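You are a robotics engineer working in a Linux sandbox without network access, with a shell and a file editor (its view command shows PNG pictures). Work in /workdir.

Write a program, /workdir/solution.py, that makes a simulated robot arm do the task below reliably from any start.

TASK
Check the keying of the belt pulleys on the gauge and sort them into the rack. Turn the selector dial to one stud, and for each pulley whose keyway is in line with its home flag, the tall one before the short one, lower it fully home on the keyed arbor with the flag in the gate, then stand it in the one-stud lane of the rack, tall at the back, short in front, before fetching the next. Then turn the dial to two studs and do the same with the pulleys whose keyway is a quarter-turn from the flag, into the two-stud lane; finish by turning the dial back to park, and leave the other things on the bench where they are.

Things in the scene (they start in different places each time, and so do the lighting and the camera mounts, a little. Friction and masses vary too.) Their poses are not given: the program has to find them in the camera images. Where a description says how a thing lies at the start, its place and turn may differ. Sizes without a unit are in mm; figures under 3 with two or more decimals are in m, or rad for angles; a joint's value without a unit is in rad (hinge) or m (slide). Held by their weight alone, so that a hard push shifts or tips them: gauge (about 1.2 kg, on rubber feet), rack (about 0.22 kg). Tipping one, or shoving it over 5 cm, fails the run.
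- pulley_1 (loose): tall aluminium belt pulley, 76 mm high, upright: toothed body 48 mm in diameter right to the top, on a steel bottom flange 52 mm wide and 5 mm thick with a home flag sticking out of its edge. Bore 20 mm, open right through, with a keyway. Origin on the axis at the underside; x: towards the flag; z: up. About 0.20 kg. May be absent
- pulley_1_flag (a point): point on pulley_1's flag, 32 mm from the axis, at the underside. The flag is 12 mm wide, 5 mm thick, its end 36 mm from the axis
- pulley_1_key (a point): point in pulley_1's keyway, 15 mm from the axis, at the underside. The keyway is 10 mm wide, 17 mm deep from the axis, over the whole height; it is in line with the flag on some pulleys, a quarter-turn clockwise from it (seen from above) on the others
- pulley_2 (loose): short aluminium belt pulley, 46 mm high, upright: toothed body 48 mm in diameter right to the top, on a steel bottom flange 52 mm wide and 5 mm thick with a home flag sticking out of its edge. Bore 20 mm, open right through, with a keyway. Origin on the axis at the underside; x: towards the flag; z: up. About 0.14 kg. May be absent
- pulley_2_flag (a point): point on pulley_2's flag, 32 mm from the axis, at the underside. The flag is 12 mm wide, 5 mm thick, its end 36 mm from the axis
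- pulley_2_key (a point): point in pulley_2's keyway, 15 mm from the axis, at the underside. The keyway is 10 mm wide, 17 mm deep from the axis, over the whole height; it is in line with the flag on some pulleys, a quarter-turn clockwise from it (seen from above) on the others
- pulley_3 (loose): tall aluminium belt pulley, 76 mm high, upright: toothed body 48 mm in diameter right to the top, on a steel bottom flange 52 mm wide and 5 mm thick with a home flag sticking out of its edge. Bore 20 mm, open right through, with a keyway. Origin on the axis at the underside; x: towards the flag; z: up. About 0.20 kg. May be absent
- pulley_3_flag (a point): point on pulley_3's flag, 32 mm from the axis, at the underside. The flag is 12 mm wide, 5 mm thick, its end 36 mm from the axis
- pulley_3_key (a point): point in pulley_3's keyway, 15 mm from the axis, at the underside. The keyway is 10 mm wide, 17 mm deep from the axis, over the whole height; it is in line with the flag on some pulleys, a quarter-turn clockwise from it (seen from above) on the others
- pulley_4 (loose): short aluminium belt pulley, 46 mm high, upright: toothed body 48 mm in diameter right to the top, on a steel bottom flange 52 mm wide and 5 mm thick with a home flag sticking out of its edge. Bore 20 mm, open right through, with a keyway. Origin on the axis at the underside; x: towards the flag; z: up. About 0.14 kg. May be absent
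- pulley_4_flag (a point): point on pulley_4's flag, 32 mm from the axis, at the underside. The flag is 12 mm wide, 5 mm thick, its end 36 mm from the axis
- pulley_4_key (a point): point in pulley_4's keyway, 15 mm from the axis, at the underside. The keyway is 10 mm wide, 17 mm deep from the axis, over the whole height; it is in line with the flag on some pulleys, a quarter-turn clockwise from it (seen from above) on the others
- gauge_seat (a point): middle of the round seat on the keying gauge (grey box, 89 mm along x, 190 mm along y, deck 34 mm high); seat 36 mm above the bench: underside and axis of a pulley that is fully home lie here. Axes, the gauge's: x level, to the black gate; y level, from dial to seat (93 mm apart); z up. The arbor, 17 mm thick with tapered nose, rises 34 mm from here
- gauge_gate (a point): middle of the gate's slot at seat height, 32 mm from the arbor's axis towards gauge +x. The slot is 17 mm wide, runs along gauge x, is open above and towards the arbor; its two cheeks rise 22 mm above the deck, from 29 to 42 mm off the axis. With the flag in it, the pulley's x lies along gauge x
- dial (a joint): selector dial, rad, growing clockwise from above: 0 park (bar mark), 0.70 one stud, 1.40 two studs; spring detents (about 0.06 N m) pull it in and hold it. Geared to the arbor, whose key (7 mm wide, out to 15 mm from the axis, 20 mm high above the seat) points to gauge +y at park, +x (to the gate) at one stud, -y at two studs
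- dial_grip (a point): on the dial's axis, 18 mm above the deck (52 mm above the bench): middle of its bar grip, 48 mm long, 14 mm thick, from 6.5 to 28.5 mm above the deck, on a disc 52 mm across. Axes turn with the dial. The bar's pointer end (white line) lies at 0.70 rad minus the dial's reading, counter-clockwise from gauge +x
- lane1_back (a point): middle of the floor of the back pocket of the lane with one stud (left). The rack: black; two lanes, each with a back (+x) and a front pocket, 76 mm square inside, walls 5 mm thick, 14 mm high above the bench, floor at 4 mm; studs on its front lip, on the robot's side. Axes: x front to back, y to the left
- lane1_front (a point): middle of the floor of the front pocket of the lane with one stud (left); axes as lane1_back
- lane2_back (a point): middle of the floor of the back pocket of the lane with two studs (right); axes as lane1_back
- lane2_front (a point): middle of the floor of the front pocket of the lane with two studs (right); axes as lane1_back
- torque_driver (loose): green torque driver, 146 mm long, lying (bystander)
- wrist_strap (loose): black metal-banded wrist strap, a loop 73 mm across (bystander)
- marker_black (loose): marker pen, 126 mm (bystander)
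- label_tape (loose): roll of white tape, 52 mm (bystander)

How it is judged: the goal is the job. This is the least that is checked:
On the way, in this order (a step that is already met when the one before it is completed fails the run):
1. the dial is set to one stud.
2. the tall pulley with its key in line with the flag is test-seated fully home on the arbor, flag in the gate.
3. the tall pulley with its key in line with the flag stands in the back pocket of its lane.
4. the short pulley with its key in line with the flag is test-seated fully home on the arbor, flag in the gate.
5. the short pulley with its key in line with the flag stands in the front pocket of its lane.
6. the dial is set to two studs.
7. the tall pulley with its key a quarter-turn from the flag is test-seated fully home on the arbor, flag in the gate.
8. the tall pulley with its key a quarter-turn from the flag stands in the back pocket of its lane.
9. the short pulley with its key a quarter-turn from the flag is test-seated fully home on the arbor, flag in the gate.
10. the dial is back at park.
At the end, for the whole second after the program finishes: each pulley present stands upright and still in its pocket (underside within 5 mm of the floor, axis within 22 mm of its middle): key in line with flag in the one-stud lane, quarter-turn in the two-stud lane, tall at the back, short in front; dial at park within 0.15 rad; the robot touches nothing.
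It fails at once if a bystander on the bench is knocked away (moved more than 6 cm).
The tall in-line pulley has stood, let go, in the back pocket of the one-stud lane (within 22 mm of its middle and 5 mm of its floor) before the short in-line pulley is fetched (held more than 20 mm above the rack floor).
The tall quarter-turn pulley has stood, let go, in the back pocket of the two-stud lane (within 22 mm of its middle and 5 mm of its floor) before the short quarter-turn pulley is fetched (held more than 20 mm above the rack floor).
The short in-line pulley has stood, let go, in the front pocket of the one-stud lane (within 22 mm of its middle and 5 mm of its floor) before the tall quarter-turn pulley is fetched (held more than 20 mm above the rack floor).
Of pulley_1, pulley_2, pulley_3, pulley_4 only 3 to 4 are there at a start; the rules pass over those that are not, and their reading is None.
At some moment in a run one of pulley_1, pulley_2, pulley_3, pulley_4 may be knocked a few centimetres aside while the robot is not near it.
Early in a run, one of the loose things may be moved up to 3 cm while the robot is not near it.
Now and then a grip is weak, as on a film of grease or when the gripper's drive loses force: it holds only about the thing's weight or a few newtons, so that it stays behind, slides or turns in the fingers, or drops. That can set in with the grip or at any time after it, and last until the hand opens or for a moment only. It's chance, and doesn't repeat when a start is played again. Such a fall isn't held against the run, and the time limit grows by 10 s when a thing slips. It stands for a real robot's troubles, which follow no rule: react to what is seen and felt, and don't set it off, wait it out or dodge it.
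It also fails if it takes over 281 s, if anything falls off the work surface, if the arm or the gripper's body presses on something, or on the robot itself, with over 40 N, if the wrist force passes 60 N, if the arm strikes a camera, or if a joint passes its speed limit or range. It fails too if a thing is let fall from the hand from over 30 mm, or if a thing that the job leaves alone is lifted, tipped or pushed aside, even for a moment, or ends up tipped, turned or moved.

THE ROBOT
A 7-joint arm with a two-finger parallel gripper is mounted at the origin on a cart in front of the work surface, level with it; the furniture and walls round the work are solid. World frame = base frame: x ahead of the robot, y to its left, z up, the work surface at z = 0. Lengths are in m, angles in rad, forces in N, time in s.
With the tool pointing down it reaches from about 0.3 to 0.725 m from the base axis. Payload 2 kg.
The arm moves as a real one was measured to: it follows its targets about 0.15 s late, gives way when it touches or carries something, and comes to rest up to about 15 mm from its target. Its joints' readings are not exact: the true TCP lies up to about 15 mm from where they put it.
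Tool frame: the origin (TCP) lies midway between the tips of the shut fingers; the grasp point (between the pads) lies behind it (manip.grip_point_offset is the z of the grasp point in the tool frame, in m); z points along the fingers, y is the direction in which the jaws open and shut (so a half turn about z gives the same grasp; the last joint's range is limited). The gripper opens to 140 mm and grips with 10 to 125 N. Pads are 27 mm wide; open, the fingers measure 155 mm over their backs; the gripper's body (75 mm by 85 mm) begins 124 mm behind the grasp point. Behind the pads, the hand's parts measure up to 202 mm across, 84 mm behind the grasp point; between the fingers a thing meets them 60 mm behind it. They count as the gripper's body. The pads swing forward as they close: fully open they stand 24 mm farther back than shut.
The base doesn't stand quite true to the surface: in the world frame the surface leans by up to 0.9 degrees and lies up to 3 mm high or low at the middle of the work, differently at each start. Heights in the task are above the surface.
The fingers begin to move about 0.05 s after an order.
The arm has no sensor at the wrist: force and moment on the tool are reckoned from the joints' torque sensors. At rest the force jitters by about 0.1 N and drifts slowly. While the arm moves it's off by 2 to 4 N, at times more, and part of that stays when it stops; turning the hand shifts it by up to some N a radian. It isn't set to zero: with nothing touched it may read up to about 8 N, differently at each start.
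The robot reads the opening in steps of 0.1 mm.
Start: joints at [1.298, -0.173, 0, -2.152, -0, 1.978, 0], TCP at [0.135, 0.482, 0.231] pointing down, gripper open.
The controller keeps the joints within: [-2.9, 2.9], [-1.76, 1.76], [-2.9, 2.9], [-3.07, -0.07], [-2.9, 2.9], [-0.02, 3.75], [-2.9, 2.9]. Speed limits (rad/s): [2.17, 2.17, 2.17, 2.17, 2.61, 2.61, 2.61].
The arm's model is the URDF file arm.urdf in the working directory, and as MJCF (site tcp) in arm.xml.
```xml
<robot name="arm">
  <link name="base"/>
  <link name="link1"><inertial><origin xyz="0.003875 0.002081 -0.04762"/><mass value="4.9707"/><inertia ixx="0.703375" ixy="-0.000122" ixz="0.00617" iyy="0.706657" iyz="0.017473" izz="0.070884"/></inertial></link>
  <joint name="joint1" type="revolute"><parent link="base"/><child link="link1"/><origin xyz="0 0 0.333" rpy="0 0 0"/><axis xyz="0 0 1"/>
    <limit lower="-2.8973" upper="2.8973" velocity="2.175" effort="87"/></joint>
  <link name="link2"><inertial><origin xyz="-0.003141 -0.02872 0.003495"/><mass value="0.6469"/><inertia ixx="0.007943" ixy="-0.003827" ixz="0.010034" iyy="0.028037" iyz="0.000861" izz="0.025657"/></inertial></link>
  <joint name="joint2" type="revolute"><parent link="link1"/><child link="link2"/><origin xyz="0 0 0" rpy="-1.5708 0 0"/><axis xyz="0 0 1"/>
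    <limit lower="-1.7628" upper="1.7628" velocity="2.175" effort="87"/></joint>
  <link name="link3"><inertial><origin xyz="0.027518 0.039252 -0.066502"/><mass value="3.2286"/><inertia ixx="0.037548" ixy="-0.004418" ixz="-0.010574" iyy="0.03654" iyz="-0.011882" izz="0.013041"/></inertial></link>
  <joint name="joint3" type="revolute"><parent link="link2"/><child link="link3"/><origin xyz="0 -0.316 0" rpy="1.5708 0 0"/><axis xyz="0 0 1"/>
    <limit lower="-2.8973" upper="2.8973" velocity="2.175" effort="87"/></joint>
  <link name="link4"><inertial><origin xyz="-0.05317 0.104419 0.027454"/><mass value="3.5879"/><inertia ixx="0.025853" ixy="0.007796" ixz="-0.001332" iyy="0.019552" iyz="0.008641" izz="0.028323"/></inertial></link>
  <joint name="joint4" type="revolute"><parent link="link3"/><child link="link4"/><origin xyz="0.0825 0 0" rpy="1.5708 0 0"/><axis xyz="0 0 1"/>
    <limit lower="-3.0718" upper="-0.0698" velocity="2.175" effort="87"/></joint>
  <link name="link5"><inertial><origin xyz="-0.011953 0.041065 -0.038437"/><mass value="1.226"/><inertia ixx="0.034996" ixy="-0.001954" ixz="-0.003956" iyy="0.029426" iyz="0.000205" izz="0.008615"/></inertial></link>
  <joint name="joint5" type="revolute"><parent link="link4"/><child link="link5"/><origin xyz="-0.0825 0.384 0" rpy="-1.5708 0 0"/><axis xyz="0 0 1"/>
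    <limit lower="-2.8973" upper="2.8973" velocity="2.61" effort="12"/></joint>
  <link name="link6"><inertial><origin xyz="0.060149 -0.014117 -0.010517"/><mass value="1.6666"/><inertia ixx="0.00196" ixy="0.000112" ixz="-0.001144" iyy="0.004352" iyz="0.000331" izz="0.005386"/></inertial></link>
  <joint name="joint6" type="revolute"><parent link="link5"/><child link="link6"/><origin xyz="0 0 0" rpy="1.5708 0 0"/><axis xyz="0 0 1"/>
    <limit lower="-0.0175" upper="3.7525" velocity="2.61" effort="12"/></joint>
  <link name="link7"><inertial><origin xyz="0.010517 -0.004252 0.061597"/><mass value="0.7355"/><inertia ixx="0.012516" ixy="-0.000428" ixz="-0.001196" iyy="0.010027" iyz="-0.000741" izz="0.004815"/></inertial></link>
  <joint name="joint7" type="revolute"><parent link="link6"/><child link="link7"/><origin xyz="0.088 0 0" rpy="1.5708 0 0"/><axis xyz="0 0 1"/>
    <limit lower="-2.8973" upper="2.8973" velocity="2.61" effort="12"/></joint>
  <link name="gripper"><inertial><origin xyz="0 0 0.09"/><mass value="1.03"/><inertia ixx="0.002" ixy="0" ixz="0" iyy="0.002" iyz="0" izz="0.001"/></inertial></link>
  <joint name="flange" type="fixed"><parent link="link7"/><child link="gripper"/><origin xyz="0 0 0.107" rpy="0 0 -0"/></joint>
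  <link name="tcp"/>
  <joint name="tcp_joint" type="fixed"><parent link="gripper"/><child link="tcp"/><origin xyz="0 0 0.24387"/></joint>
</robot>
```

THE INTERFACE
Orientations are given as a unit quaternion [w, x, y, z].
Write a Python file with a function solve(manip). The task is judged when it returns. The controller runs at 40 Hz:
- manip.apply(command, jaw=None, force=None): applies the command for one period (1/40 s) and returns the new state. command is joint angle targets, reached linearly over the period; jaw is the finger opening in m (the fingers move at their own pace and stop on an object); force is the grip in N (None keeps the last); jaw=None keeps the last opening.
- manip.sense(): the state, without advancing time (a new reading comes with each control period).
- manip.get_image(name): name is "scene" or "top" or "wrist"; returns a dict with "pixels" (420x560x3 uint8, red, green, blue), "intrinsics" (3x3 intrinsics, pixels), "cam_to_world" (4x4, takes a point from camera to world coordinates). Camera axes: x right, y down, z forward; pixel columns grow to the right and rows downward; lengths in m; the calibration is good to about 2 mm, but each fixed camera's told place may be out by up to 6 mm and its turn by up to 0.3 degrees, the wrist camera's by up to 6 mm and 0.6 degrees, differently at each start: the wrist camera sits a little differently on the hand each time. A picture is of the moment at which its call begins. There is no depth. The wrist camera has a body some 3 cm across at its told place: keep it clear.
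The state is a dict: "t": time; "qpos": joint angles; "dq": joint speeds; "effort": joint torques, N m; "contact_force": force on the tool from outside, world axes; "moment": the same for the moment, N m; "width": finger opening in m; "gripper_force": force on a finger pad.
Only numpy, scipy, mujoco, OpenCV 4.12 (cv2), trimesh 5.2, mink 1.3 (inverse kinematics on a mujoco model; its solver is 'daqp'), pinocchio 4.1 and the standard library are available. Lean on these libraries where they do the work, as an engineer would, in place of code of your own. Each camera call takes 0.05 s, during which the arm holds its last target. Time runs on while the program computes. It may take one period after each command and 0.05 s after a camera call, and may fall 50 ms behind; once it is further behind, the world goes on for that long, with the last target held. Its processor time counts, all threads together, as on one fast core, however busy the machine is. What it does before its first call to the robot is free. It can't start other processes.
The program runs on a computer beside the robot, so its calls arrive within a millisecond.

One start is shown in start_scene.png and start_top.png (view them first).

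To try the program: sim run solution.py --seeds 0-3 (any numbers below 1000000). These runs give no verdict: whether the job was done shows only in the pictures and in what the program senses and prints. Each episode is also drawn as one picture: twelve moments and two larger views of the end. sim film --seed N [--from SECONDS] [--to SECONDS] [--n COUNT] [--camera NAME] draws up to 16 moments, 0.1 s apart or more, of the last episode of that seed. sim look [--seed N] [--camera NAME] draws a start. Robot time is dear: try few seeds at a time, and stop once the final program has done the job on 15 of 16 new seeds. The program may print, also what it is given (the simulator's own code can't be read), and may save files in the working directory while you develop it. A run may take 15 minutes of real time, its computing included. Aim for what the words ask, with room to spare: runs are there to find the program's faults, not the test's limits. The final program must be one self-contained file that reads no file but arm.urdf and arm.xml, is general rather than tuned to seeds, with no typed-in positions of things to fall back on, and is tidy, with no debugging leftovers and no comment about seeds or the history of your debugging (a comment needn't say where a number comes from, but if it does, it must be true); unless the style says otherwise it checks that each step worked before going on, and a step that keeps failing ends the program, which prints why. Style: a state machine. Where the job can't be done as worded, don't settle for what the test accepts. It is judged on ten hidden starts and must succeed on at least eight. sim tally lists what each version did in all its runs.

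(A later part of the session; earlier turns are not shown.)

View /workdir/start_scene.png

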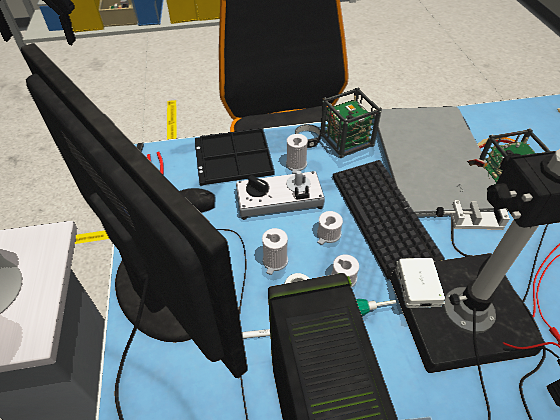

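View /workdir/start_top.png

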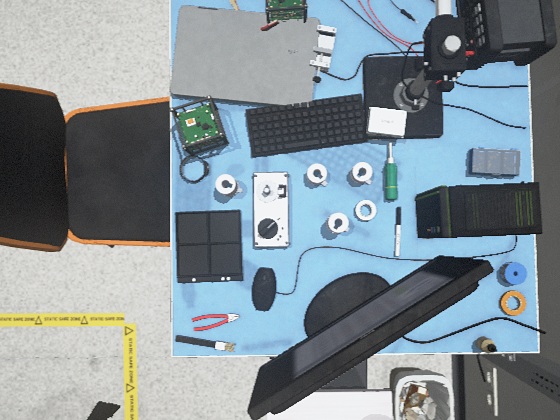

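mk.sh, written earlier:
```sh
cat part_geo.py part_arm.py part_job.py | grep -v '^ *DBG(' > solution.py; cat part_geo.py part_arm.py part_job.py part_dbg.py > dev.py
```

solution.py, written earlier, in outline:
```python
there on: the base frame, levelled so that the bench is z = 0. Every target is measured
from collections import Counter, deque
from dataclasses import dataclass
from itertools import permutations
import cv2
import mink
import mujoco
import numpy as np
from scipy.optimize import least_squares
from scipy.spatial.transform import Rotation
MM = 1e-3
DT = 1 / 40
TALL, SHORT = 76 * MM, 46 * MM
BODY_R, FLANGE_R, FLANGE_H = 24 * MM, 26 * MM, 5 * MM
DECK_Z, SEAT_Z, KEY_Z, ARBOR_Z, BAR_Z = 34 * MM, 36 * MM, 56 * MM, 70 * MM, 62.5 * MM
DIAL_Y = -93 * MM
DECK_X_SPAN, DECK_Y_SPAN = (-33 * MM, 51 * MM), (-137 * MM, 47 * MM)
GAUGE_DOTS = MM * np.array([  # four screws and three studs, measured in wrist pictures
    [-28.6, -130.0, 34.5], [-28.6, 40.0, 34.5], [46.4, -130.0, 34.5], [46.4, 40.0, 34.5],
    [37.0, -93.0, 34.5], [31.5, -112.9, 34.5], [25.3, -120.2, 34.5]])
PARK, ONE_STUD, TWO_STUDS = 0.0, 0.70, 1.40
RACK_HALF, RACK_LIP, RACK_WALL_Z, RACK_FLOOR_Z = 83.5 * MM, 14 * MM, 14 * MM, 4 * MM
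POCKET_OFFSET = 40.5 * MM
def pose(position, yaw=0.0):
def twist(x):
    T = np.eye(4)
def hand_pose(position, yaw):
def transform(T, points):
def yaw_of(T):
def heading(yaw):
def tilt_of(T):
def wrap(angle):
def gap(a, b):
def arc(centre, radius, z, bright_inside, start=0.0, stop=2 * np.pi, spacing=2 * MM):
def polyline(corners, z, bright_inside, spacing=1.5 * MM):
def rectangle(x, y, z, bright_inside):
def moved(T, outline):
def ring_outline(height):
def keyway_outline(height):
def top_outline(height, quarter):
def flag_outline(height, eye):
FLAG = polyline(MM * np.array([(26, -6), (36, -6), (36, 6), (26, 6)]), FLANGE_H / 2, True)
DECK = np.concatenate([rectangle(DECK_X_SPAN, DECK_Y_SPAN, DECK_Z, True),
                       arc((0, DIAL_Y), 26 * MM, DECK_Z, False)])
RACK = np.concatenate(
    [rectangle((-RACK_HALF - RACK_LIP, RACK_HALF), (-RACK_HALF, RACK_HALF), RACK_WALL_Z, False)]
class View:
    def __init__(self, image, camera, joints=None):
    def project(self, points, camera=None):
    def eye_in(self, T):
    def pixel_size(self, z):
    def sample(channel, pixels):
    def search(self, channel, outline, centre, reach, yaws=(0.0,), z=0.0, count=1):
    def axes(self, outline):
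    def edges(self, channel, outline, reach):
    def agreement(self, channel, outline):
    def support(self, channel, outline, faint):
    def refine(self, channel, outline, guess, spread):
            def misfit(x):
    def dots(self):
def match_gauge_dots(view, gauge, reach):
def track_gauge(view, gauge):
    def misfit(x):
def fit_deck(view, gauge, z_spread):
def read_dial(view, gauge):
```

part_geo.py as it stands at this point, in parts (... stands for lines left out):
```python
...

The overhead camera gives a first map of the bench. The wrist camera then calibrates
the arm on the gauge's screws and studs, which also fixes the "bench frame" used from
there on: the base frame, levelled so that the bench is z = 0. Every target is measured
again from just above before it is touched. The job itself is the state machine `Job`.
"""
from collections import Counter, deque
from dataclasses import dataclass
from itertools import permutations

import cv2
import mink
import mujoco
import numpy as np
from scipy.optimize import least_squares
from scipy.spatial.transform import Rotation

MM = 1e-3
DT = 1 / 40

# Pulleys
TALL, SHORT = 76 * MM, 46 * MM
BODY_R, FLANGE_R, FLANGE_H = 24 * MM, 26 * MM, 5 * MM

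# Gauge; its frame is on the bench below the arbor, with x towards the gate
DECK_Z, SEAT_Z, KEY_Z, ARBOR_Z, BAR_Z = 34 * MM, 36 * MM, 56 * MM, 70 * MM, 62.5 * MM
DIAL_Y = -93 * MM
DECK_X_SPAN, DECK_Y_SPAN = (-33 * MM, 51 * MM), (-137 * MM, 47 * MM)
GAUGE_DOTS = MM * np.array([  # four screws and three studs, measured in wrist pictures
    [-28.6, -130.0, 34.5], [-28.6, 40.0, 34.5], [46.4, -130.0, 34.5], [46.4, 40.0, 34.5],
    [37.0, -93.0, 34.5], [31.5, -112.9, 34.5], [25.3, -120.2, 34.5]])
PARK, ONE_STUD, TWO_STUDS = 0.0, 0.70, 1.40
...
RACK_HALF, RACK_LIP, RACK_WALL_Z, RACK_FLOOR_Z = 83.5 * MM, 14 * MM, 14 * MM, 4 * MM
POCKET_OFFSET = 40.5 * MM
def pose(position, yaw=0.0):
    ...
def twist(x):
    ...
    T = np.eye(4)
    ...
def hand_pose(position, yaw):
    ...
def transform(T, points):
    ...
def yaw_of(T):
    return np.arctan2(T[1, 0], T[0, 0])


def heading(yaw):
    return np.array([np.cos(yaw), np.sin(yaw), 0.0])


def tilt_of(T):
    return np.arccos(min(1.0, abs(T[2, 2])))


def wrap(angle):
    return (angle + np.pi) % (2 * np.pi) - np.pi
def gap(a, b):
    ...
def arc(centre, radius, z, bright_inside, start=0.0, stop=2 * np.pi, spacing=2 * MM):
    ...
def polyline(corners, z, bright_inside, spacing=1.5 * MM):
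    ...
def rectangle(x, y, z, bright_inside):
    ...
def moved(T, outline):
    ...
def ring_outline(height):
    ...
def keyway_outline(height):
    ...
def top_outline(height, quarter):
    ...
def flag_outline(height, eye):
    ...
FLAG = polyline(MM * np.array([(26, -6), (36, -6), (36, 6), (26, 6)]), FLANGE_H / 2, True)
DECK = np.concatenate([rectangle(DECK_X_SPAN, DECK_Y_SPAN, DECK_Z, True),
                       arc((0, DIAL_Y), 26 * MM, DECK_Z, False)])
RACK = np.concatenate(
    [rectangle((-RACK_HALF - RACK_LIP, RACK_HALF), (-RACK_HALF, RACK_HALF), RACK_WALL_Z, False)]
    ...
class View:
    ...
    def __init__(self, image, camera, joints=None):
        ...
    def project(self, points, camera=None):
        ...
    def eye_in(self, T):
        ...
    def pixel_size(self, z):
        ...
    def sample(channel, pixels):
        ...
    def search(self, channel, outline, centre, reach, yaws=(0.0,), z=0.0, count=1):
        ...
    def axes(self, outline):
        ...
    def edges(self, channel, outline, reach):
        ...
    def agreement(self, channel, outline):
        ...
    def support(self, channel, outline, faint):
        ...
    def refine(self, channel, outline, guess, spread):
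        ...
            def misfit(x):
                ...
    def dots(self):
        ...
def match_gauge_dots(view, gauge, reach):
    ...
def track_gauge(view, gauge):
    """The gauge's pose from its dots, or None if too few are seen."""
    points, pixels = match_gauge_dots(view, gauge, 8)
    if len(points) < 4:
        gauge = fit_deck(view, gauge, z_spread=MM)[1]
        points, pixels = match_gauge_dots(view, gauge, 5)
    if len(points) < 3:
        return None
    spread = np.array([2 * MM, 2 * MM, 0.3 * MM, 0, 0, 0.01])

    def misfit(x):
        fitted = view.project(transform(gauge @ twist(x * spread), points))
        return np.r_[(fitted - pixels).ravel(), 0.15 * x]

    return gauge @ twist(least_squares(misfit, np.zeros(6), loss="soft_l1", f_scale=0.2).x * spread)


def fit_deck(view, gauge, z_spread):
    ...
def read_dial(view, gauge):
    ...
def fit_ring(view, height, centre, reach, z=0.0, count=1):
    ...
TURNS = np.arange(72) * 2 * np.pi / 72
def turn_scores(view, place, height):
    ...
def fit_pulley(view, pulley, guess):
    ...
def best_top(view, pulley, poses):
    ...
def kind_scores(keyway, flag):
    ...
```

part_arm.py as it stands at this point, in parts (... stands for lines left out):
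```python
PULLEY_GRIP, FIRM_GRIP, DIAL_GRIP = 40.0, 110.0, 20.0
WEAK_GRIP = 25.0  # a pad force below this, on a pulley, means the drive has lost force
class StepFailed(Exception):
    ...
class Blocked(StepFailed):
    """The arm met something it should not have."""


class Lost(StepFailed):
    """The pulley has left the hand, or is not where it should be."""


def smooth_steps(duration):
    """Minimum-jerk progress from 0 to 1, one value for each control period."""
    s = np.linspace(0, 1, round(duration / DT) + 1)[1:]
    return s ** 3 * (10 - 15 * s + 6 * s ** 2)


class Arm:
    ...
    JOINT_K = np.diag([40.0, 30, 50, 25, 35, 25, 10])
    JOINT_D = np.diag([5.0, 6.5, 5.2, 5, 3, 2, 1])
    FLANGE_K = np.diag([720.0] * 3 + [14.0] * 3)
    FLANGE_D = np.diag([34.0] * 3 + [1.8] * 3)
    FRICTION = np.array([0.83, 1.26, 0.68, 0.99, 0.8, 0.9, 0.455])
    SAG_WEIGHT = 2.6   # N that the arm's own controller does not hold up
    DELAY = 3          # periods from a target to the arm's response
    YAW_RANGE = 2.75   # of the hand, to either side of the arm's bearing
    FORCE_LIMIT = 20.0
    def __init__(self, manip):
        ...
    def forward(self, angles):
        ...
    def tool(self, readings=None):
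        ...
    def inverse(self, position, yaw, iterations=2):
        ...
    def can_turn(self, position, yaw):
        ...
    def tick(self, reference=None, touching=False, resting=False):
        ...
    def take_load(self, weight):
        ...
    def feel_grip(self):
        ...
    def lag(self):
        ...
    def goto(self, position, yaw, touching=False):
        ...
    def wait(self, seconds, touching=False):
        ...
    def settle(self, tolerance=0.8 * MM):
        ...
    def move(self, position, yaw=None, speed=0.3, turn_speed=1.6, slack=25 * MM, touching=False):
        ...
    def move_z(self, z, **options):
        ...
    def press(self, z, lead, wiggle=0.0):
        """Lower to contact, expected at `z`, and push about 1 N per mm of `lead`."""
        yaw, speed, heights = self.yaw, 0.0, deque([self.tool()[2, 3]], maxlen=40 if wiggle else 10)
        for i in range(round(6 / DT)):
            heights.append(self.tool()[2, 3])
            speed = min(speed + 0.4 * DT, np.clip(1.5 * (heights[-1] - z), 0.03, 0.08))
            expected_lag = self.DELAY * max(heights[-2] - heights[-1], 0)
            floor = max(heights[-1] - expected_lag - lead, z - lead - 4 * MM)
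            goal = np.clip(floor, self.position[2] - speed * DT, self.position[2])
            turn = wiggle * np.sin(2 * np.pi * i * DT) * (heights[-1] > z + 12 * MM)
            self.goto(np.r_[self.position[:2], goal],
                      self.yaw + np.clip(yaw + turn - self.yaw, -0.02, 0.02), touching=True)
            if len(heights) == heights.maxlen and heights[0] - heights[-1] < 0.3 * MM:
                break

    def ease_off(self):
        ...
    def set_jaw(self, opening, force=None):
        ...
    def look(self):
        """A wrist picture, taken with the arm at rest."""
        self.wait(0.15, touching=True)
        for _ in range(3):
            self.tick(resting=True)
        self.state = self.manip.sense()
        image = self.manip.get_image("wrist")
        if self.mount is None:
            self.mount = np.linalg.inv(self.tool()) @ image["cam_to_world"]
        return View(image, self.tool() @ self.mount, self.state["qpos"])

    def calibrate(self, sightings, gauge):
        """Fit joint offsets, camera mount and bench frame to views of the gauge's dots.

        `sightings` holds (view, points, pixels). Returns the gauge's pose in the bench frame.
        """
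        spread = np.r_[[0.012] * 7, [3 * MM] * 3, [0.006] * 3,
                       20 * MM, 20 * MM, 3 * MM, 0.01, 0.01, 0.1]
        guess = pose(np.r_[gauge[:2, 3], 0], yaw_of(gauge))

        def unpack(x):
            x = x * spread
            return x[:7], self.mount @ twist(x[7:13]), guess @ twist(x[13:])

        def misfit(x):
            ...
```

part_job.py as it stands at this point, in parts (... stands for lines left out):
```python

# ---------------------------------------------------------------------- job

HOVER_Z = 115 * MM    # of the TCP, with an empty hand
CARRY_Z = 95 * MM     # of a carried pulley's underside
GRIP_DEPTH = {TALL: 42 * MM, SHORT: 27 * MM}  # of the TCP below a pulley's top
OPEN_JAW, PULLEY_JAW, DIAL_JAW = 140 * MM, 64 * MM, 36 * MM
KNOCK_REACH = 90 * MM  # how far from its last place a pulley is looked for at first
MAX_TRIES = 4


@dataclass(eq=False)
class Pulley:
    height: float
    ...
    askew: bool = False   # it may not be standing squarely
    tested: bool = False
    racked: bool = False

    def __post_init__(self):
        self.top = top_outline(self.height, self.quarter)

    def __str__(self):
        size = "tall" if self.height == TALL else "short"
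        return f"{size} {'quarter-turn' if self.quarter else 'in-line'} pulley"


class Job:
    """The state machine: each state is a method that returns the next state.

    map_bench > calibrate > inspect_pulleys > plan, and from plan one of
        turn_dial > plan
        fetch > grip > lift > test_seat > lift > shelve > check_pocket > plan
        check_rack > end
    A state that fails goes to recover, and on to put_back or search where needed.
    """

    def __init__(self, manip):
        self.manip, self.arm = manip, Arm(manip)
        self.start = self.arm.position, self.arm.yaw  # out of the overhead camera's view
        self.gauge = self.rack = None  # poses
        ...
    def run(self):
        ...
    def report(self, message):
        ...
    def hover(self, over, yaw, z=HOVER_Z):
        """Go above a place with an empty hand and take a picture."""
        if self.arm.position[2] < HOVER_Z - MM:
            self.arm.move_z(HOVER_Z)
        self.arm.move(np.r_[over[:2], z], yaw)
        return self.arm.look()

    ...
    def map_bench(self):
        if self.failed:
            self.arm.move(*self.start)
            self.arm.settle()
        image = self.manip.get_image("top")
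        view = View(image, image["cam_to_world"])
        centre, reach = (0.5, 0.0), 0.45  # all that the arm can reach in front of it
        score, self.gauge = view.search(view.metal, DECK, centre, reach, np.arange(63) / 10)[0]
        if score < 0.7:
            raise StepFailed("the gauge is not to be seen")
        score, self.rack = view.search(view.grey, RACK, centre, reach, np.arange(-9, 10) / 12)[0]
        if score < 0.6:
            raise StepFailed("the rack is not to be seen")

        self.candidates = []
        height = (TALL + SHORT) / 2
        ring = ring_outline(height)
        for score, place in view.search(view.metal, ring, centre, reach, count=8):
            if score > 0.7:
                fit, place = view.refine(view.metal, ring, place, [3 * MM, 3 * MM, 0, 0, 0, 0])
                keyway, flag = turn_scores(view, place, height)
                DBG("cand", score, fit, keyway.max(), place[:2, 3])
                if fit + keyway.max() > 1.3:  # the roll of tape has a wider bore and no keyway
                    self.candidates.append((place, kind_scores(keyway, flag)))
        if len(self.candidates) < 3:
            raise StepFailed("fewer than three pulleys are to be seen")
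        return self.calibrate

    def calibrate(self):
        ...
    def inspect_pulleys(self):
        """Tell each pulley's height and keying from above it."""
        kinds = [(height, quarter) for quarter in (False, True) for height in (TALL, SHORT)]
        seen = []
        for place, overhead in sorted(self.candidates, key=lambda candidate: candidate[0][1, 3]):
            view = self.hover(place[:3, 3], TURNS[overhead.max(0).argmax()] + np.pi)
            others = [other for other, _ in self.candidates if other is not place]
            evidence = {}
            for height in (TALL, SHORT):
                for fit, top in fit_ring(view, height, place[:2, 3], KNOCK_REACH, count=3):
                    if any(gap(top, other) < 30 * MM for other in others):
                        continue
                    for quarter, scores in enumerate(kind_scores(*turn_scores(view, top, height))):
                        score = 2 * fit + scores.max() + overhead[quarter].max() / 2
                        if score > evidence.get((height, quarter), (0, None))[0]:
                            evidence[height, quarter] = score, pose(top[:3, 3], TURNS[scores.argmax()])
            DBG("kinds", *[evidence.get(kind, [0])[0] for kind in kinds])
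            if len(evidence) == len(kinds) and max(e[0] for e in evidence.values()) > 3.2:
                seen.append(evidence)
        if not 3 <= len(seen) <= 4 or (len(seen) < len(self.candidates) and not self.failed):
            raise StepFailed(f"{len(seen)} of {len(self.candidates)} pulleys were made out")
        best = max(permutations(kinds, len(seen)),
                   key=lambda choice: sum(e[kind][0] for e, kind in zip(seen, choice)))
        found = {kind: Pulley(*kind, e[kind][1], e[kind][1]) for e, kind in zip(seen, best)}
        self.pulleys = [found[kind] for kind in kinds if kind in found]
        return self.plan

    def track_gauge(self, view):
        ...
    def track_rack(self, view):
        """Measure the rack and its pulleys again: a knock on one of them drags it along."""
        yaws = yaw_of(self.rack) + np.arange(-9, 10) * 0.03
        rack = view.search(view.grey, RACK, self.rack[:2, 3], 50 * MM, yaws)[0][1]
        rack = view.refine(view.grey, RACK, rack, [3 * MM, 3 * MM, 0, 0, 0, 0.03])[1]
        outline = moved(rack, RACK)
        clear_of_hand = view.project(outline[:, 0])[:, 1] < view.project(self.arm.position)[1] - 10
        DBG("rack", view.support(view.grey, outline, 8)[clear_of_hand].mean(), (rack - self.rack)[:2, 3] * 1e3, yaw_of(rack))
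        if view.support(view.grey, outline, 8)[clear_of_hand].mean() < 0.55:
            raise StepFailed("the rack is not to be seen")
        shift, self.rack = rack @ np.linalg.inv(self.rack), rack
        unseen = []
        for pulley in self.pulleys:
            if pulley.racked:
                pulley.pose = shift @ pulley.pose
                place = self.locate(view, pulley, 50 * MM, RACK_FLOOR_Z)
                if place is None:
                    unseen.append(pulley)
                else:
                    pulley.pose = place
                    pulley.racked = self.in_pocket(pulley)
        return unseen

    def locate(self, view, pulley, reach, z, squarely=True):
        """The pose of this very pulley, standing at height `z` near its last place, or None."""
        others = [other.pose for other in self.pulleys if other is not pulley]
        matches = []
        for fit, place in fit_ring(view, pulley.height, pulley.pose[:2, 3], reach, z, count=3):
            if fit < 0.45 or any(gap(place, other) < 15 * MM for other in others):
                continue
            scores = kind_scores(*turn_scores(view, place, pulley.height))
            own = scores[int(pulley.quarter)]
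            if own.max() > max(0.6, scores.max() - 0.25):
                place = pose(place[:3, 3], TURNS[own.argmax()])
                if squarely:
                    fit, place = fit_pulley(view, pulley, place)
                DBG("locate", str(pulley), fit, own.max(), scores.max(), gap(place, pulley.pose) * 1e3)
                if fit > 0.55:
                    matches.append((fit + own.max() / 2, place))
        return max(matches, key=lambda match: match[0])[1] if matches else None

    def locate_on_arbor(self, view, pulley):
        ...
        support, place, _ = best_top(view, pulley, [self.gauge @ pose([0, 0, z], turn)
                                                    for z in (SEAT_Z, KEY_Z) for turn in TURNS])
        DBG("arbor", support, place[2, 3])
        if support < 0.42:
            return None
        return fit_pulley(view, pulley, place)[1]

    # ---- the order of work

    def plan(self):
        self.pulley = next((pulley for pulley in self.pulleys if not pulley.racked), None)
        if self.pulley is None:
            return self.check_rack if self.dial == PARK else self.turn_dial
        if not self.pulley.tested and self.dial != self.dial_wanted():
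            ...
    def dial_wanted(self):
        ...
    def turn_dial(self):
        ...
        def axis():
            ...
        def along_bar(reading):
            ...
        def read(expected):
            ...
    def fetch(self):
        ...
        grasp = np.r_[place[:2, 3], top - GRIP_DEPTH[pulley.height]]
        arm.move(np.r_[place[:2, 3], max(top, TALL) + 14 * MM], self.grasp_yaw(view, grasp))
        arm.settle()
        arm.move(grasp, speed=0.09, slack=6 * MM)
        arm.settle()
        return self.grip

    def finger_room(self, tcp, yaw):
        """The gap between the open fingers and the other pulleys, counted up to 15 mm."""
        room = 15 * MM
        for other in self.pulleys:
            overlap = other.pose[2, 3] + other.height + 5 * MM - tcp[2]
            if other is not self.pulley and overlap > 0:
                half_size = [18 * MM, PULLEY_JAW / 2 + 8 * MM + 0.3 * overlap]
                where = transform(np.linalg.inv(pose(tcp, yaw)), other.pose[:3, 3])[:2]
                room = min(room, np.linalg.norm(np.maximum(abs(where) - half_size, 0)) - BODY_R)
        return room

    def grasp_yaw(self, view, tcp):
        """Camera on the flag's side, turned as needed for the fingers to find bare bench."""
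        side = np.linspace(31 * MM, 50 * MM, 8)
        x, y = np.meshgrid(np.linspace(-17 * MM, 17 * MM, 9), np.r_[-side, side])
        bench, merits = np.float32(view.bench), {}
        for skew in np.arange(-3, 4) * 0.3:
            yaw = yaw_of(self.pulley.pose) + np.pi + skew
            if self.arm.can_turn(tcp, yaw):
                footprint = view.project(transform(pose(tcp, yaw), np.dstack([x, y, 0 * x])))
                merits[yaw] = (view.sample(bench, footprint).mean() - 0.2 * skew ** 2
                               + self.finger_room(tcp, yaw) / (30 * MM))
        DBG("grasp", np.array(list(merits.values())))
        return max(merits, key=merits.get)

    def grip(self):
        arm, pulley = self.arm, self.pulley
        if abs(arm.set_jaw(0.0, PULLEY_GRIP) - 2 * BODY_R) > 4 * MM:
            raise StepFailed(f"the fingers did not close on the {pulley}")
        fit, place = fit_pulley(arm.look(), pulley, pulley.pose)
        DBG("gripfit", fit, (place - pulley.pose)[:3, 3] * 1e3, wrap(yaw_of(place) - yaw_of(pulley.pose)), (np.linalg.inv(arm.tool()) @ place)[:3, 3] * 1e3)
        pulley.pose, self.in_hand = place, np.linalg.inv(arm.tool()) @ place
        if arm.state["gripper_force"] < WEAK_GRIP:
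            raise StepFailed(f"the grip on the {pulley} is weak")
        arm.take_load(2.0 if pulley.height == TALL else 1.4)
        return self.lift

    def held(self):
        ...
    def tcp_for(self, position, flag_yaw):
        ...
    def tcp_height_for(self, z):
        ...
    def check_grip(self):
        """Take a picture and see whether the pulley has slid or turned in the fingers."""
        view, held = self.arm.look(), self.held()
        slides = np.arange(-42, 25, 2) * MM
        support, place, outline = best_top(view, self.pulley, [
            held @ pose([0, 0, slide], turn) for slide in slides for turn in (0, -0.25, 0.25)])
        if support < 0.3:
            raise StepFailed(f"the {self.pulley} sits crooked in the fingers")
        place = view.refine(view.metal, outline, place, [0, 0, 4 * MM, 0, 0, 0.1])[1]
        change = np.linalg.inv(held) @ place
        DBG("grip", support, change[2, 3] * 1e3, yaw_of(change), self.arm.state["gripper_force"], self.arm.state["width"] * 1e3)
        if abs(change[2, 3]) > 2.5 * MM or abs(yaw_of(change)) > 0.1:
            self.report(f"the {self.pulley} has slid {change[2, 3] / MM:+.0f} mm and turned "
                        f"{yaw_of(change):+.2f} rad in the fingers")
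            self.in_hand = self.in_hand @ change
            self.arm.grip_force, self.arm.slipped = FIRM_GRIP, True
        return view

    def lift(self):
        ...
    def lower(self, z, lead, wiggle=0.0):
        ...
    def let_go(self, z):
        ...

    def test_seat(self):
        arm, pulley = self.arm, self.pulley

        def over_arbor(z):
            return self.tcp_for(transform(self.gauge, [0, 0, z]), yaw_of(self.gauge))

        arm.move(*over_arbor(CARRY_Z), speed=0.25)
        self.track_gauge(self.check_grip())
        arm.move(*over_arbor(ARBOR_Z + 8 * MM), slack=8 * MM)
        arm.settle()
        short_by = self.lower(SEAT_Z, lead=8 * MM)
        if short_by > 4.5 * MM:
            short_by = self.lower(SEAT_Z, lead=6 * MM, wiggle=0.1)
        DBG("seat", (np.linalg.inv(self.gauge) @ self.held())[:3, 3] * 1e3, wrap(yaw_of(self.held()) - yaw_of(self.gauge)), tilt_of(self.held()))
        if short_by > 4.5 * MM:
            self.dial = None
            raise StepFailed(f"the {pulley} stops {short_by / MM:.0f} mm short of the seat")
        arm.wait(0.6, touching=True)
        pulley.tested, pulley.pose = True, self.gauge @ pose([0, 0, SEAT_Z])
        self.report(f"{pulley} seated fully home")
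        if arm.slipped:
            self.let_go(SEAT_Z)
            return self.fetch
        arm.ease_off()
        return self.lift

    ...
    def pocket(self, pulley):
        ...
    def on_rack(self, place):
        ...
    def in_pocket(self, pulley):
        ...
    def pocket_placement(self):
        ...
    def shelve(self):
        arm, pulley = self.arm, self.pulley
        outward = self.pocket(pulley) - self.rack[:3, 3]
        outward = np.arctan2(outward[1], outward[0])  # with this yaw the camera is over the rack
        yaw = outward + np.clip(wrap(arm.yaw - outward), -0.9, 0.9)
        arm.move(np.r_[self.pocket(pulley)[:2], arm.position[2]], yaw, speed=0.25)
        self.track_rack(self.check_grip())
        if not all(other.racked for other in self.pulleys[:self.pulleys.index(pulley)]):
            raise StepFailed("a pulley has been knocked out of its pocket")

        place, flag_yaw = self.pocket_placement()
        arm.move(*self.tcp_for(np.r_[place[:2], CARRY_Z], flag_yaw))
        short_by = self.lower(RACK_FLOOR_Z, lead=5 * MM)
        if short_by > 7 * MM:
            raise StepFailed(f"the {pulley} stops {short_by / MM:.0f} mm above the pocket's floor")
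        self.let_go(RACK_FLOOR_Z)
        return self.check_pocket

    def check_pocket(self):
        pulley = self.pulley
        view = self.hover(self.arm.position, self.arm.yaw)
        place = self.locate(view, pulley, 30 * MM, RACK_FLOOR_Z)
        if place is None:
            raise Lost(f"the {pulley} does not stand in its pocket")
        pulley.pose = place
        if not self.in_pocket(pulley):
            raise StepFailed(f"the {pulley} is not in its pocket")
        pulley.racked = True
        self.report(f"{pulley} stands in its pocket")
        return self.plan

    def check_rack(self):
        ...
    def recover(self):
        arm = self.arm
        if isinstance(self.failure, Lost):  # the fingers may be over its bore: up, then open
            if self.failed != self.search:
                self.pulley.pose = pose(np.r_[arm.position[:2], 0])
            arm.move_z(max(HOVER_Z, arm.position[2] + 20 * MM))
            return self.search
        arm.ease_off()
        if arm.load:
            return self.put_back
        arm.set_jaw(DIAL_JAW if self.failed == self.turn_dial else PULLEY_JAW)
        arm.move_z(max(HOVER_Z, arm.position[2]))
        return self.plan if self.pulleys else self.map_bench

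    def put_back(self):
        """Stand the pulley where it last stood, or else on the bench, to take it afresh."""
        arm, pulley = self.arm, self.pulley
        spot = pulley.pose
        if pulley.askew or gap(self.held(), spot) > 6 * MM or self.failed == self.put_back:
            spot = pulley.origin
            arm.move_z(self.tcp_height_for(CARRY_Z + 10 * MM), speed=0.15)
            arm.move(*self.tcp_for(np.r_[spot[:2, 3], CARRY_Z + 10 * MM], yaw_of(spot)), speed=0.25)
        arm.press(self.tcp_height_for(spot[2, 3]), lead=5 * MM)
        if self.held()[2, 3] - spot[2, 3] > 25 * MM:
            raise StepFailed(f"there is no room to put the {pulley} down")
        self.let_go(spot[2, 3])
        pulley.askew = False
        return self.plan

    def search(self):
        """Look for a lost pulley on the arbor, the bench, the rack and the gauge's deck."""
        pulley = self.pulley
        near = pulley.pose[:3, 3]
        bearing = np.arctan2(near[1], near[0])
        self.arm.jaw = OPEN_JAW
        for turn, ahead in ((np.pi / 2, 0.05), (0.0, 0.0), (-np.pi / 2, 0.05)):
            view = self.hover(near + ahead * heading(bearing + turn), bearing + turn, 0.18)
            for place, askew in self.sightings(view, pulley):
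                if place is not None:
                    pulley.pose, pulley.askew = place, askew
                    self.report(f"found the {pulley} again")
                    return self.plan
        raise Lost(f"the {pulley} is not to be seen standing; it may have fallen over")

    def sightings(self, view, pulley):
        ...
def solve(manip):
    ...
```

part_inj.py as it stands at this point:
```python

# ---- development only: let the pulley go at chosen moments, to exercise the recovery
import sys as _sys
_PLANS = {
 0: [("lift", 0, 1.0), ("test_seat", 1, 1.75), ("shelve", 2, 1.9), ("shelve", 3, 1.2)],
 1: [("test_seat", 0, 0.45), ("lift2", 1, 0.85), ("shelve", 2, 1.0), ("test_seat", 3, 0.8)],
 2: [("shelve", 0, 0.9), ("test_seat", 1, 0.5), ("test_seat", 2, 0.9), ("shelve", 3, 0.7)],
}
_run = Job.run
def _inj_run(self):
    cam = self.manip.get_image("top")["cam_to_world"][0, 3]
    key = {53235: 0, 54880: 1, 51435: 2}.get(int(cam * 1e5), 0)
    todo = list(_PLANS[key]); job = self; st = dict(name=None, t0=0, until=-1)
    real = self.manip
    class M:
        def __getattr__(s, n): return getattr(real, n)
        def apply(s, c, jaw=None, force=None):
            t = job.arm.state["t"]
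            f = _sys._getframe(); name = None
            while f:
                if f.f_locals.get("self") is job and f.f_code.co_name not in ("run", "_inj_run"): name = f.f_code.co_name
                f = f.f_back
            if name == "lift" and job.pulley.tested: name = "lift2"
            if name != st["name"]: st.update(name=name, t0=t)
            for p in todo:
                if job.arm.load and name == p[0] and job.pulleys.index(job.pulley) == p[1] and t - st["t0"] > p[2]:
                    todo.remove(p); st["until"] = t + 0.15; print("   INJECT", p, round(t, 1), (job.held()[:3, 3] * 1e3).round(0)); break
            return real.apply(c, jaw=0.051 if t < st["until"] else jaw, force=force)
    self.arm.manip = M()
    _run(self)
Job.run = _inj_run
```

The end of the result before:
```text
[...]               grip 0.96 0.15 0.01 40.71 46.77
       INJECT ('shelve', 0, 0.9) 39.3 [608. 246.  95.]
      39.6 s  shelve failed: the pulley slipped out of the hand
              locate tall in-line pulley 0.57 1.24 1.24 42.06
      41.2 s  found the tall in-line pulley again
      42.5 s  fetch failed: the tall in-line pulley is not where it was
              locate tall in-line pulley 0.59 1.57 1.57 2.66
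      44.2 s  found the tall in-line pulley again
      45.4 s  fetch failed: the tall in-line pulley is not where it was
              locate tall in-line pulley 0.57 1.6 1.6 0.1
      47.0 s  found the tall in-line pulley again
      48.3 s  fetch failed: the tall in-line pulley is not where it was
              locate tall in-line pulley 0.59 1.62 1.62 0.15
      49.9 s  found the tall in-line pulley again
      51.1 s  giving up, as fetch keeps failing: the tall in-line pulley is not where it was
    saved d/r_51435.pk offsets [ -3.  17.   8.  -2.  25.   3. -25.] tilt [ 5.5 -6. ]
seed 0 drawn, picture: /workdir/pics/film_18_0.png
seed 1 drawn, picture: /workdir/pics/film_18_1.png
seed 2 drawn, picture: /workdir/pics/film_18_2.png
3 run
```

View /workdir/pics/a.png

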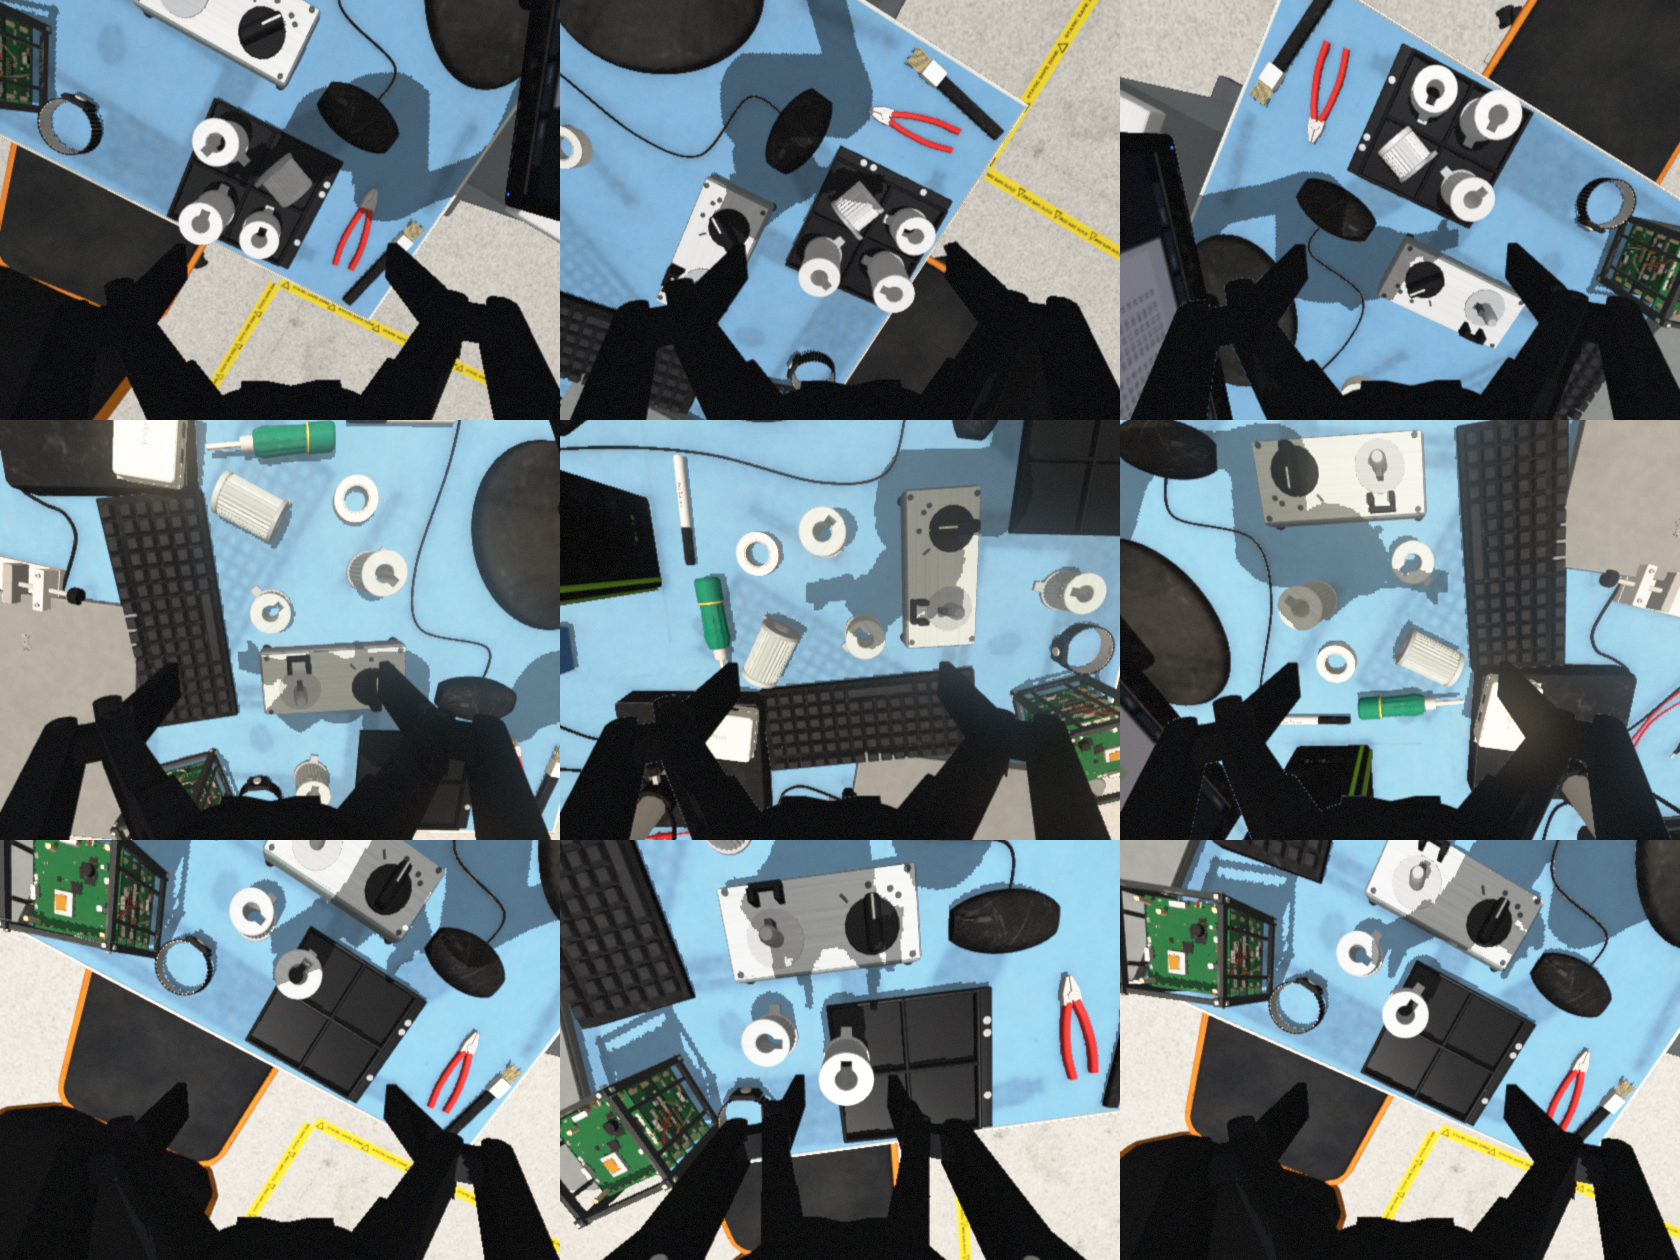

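```bash
cd /workdir; python - <<'E'
def rep(s,a,b):
    assert a in s,a
    return s.replace(a,b)
def between(s,a,b,new):
    i=s.index(a);j=s.index(b,i);return s[:i]+new+s[j:]

s=open('part_geo.py').read()
s=rep(s,"from dataclasses import","from contextlib import suppress\nfrom dataclasses import")
s=between(s,"def tilt_of","def wrap","")
s=between(s,"    if len(points) < 4:\n        gauge = fit_deck","    spread = np.array([2 * MM",'''    if len(points) < 4:
        fit, outlined = fit_deck(view, gauge, z_spread=MM)
        points, pixels = match_gauge_dots(view, outlined, 5)
        if len(points) < 3:
            return gauge if fit > 0.45 and gap(outlined, gauge) < 3 * MM else None
        gauge = outlined
''')
s=rep(s,'''"""The gauge's pose from its dots, or None if too few are seen."""''','''"""The gauge's pose from its dots; None if neither they nor its outline confirm one."""''')
s=rep(s,"BODY_R, FLANGE_R, FLANGE_H = 24 * MM, 26 * MM, 5 * MM","BODY_R, FLANGE_R, FLANGE_H = 24 * MM, 26 * MM, 5 * MM\nKINDS = [(TALL, False), (SHORT, False), (TALL, True), (SHORT, True)]  # in the order of work")
open('part_geo.py','w').write(s)

s=open('part_arm.py').read()
s=rep(s,'''def smooth_steps''','''class Crooked(StepFailed):
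    """The pulley is in the hand, but not in a way that can be measured."""


def smooth_steps''')
s=rep(s,'''        """Lower to contact, expected at `z`, and push about 1 N per mm of `lead`."""
''','''        """Lower to contact, expected at `z`, and push about 1 N per mm of `lead`.

        While it is held well above `z`, the hand turns to and fro by `wiggle`.
        """
''')
open('part_arm.py','w').write(s)

s=open('part_job.py').read()
s=between(s,"        if self.arm.position[2] < HOVER_Z - MM:","        return self.arm.look()",'''        clear = max([HOVER_Z] + [pulley.top_z + 25 * MM for pulley in self.pulleys])
        if self.arm.position[2] < clear - MM:
            self.arm.move_z(clear)
        self.arm.move(np.r_[over[:2], max(z, clear)], yaw)
''')
s=rep(s,'''    def __str__(self):''','''    @property
    def top_z(self):
        return self.pose[2, 3] + self.height

    def __str__(self):''')
s=rep(s,'''        if self.failed:
            self.arm.move(*self.start)
            self.arm.settle()
''','')
s=rep(s,"        kinds = [(height, quarter) for quarter in (False, True) for height in (TALL, SHORT)]\n","")
s=s.replace("in kinds","in KINDS").replace("len(kinds)","len(KINDS)").replace("permutations(kinds","permutations(KINDS")
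s=rep(s,"                place = self.locate(view, pulley, 50 * MM, RACK_FLOOR_Z)\n","                place = self.locate(view, pulley, 50 * MM, RACK_FLOOR_Z)[1]\n")
s=rep(s,"        place = self.locate(view, pulley, 30 * MM, RACK_FLOOR_Z)\n","        place = self.locate(view, pulley, 30 * MM, RACK_FLOOR_Z)[1]\n")
s=between(s,"    def locate(self","    # ---- the order of work",'''    def locate(self, view, pulley, reach, z):
        """(agreement, pose) of this very pulley, standing at height `z` near its last place."""
        others = [other.pose for other in self.pulleys if other is not pulley]
        matches = [(0.0, 0.0, None)]
        for fit, place in fit_ring(view, pulley.height, pulley.pose[:2, 3], reach, z, count=3):
            if fit < 0.45 or any(gap(place, other) < 15 * MM for other in others):
                continue
            scores = kind_scores(*turn_scores(view, place, pulley.height))
            own = scores[int(pulley.quarter)]
            if own.max() > max(0.6, scores.max() - 0.25):
                fit, place = fit_pulley(view, pulley, pose(place[:3, 3], TURNS[own.argmax()]))
                DBG("locate", str(pulley), z * 1e3, fit, own.max(), scores.max(), gap(place, pulley.pose) * 1e3)
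                if fit > 0.55:
                    matches.append((fit + own.max() / 2, fit, place))
        return max(matches, key=lambda match: match[0])[1:]

    def find(self, view, pulley, reach):
        """Look for the pulley on the arbor, on the flat, then perched on something."""
        if gap(pulley.pose, self.gauge) < reach:
            support, place, _ = best_top(view, pulley, [
                self.gauge @ pose([0, 0, z], turn) for z in (SEAT_Z, KEY_Z) for turn in TURNS])
            DBG("arbor", support, place[2, 3])
            if support > 0.42:
                pulley.pose, pulley.askew = fit_pulley(view, pulley, place)[1], False
                return True
        flat = RACK_FLOOR_Z if self.on_rack(pulley.pose) else 0.0
        fit, place = self.locate(view, pulley, reach, flat)
        if fit < 0.78:
            fit += 0.1  # the flat is much the likeliest
            for z in np.array([8, 14, 21, 28, 34]) * MM:
                fit, place = max((fit, place), self.locate(view, pulley, reach, z),
                                 key=lambda match: match[0])
        if place is not None:
            pulley.pose, pulley.askew = place, place[2, 3] > RACK_FLOOR_Z + MM
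        return place is not None

''')
s=between(s,"        for _ in range(3):\n            last","    def finger_room",'''        for _ in range(3):
            last = pulley.pose
            view = self.hover(last[:3, 3], yaw_of(last) + np.pi)
            if not self.find(view, pulley, KNOCK_REACH):
                raise Lost(f"the {pulley} is not where it was")
            place = pulley.pose
            DBG("at", place[:3, 3] * 1e3, yaw_of(place))
            if gap(place, last) < 12 * MM and abs(wrap(yaw_of(place) - yaw_of(last))) < 0.4:
                break
        if pulley.tested and self.in_pocket(pulley) and not pulley.askew:
            return self.check_pocket
        if place[2, 3] < 2 * MM and not self.on_rack(place):
            pulley.origin = place

        grasp, yaw = self.choose_grasp(view)
        arm.move(np.r_[grasp[:2], max(pulley.top_z, TALL) + 14 * MM], yaw)
        arm.settle()
        arm.move(grasp, speed=0.09, slack=6 * MM)
        arm.settle()
        return self.grip

''')
s=rep(s,"overlap = other.pose[2, 3] + other.height + 5 * MM - tcp[2]","overlap = other.top_z + 5 * MM - tcp[2]")
s=between(s,"    def grasp_yaw","    def grip(self)",'''    def choose_grasp(self, view):
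        """(position, yaw): camera on the flag's side, skewed until the fingers find bare bench."""
        pulley, bench = self.pulley, np.float32(view.bench)
        side = np.linspace(31 * MM, 50 * MM, 8)
        x, y = np.meshgrid(np.linspace(-17 * MM, 17 * MM, 9), np.r_[-side, side])
        options = []
        for skew in np.arange(-3, 4) * 0.3:
            depth = GRIP_DEPTH[pulley.height]
            if abs(skew) > 0.7:
                depth -= 6 * MM  # on the gauge, one finger will be above the gate
            tcp = np.r_[pulley.pose[:2, 3], pulley.top_z - depth]
            yaw = yaw_of(pulley.pose) + np.pi + skew
            if self.arm.can_turn(tcp, yaw):
                footprint = view.project(transform(pose(tcp, yaw), np.dstack([x, y, 0 * x])))
                merit = view.sample(bench, footprint).mean() + self.finger_room(tcp, yaw) / (30 * MM)
                options.append((merit - 0.2 * skew ** 2, tcp, yaw))
        DBG("grasp", np.array([o[0] for o in options]))
        return max(options, key=lambda option: option[0])[1:]

''')
s=rep(s,'raise StepFailed(f"the {self.pulley} sits crooked','raise Crooked(f"the {self.pulley} sits crooked')
s=rep(s,", tilt_of(self.held()))",")")
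s=rep(s,"        if short_by > 4.5 * MM:\n            self.dial = None","        if abs(short_by) > 4.5 * MM:\n            self.dial = None  # to be read again")
s=s.replace("speed=0.25)","speed=CARRY_SPEED)")
s=rep(s,"KNOCK_REACH =","CARRY_SPEED = 0.28\nKNOCK_REACH =")
s=rep(s,'''        return self.plan if self.pulleys else self.map_bench
''','''        if self.pulleys:
            return self.plan
        return self.map_bench if self.failed == self.map_bench else self.stand_back

    def stand_back(self):
        """Clear the overhead camera's view, going by way of the rack."""
        position, yaw = self.start
        self.arm.move_z(position[2])
        self.arm.move(np.r_[self.rack[:2, 3], position[2]], yaw)
        self.arm.move(position, yaw)
        self.arm.settle()
        return self.map_bench
''')
s=rep(s,'''        spot = pulley.pose
        if pulley.askew''','''        with suppress(Crooked):
            self.check_grip()
        spot = pulley.pose
        if pulley.askew''')
s=between(s,'        """Look for a lost pulley',"\n\ndef solve",'''        """Look for a lost pulley from higher up and from three sides."""
        pulley = self.pulley
        near = pulley.pose[:3, 3]
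        bearing = np.arctan2(near[1], near[0])
        self.arm.jaw = OPEN_JAW
        for turn, ahead in ((np.pi / 2, 0.05), (0.0, 0.0), (-np.pi / 2, 0.05)):
            view = self.hover(near + ahead * heading(bearing + turn), bearing + turn, 0.18)
            if self.find(view, pulley, 0.15):
                self.report(f"found the {pulley} again")
                return self.plan
        raise Lost(f"the {pulley} is not to be seen standing; if it has fallen over, "
                   "it must be stood up by hand")
''')
s=rep(s,"A state that fails goes to recover, and on to put_back or search where needed.","A state that fails goes to recover, and on to put_back, search or stand_back as needed.")
open('part_job.py','w').write(s)

s=open('part_inj.py').read()
s=between(s,"_PLANS = {","_run = ",'''_PLANS = {
 0: [("lift2", 0, 0.85), ("shelve", 2, 3.2), ("lift", 3, 0.8)],
 2: [("shelve", 0, 0.85), ("shelve", 1, 3.2), ("lift2", 3, 0.8)],
}
_insp, _tcp = Job.inspect_pulleys, Job.tcp_for
def inspect_pulleys(self):
    if not self.failed and self.key == 0:
        self.hover(self.candidates[0][0][:3, 3], 1.5); raise StepFailed("INJECTED")
    return _insp(self)
def tcp_for(self, position, flag_yaw):
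    bad = self.key == 0 and self.pulleys.index(self.pulley) == 1 and not self.pulley.tested
    return _tcp(self, position + ([0.002, 0, 0] if bad else np.zeros(3)), flag_yaw + 0.13 * bad)
Job.inspect_pulleys, Job.tcp_for = inspect_pulleys, tcp_for
''')
s=rep(s,"    todo = list(","    self.key = key\n    todo = list(")
s=rep(s,"t + 0.15","t + 0.2")
open('part_inj.py','w').write(s)
E
sh mk.sh; cat dev.py part_inj.py > inj.py; python -c "import solution"; (sim run inj.py --seeds 0 > o3.txt; sim run inj.py --seeds 2 >> o3.txt); grep -v '^              ' o3.txt
```

```text
seed 0: ran (201.62 s, 4.22 s of it while the program computed)
  peaks (forces smoothed over 0.04 s; joint_speed as a share of its limit): {'wrist_N': 14.2, 'joint_speed': 0.72}
  printed:
      14.2 s  inspect_pulleys failed: INJECTED
      46.9 s  dial set to 0.70 (reads 0.69)
      58.0 s  tall in-line pulley seated fully home
       INJECT ('lift2', 0, 0.85) 59.2 [650. 144.  95.]
      59.5 s  put_back failed: the pulley slipped out of the hand
      60.9 s  found the tall in-line pulley again
      69.5 s  the tall in-line pulley has slid -1 mm and turned -0.27 rad in the fingers
      69.7 s  the tall in-line pulley has slid -0 mm and turned -0.33 rad in the fingers
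      90.7 s  tall in-line pulley stands in its pocket
     104.4 s  short in-line pulley seated fully home
     105.7 s  the short in-line pulley has slid -1 mm and turned +0.23 rad in the fingers
     106.0 s  the short in-line pulley has slid -0 mm and turned +0.25 rad in the fingers
     127.7 s  short in-line pulley stands in its pocket
     135.4 s  dial set to 1.40 (reads 1.38)
     146.3 s  tall quarter-turn pulley seated fully home
       INJECT ('shelve', 2, 3.2) 150.8 [544. 265.  52.]
     151.6 s  the tall quarter-turn pulley has slid -33 mm and turned -0.13 rad in the fingers
     153.8 s  tall quarter-turn pulley stands in its pocket
       INJECT ('lift', 3, 0.8) 159.6 [646. 263.  60.]
     159.9 s  lift failed: the pulley slipped out of the hand
     161.8 s  found the short quarter-turn pulley again
     166.8 s  grip failed: the grip on the short quarter-turn pulley is weak
     178.8 s  short quarter-turn pulley seated fully home
     188.7 s  short quarter-turn pulley stands in its pocket
     198.0 s  dial set to 0.00 (reads 0.03)
     199.7 s  done: 4 pulleys tested and racked, dial at park
    saved d/r_53235.pk offsets [ -1.   6.   7.  -6.  26.   4. -17.] tilt [-0.  -4.3]
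seed 0 drawn, picture: /workdir/pics/film_19_0.png
1 run
seed 2: ran (77.54 s, 6.34 s of it while the program computed)
  peaks (forces smoothed over 0.04 s; joint_speed as a share of its limit): {'wrist_N': 7.01, 'joint_speed': 0.6}
  printed:
      26.9 s  dial set to 0.70 (reads 0.71)
      37.3 s  tall in-line pulley seated fully home
       INJECT ('shelve', 0, 0.85) 39.4 [603. 259.  95.]
      39.8 s  shelve failed: the pulley slipped out of the hand
      46.3 s  search failed: the tall in-line pulley is not to be seen standing; if it has fallen over, it must be stood up by hand
      56.0 s  search failed: the tall in-line pulley is not to be seen standing; if it has fallen over, it must be stood up by hand
      65.8 s  search failed: the tall in-line pulley is not to be seen standing; if it has fallen over, it must be stood up by hand
      75.7 s  giving up, as search keeps failing: the tall in-line pulley is not to be seen standing; if it has fallen over, it must be stood up by hand
    saved d/r_51435.pk offsets [ -2.  17.   6.  -1.  25.   3. -25.] tilt [ 5.4 -5.3]
seed 2 drawn, picture: /workdir/pics/film_20_2.png
1 run
```

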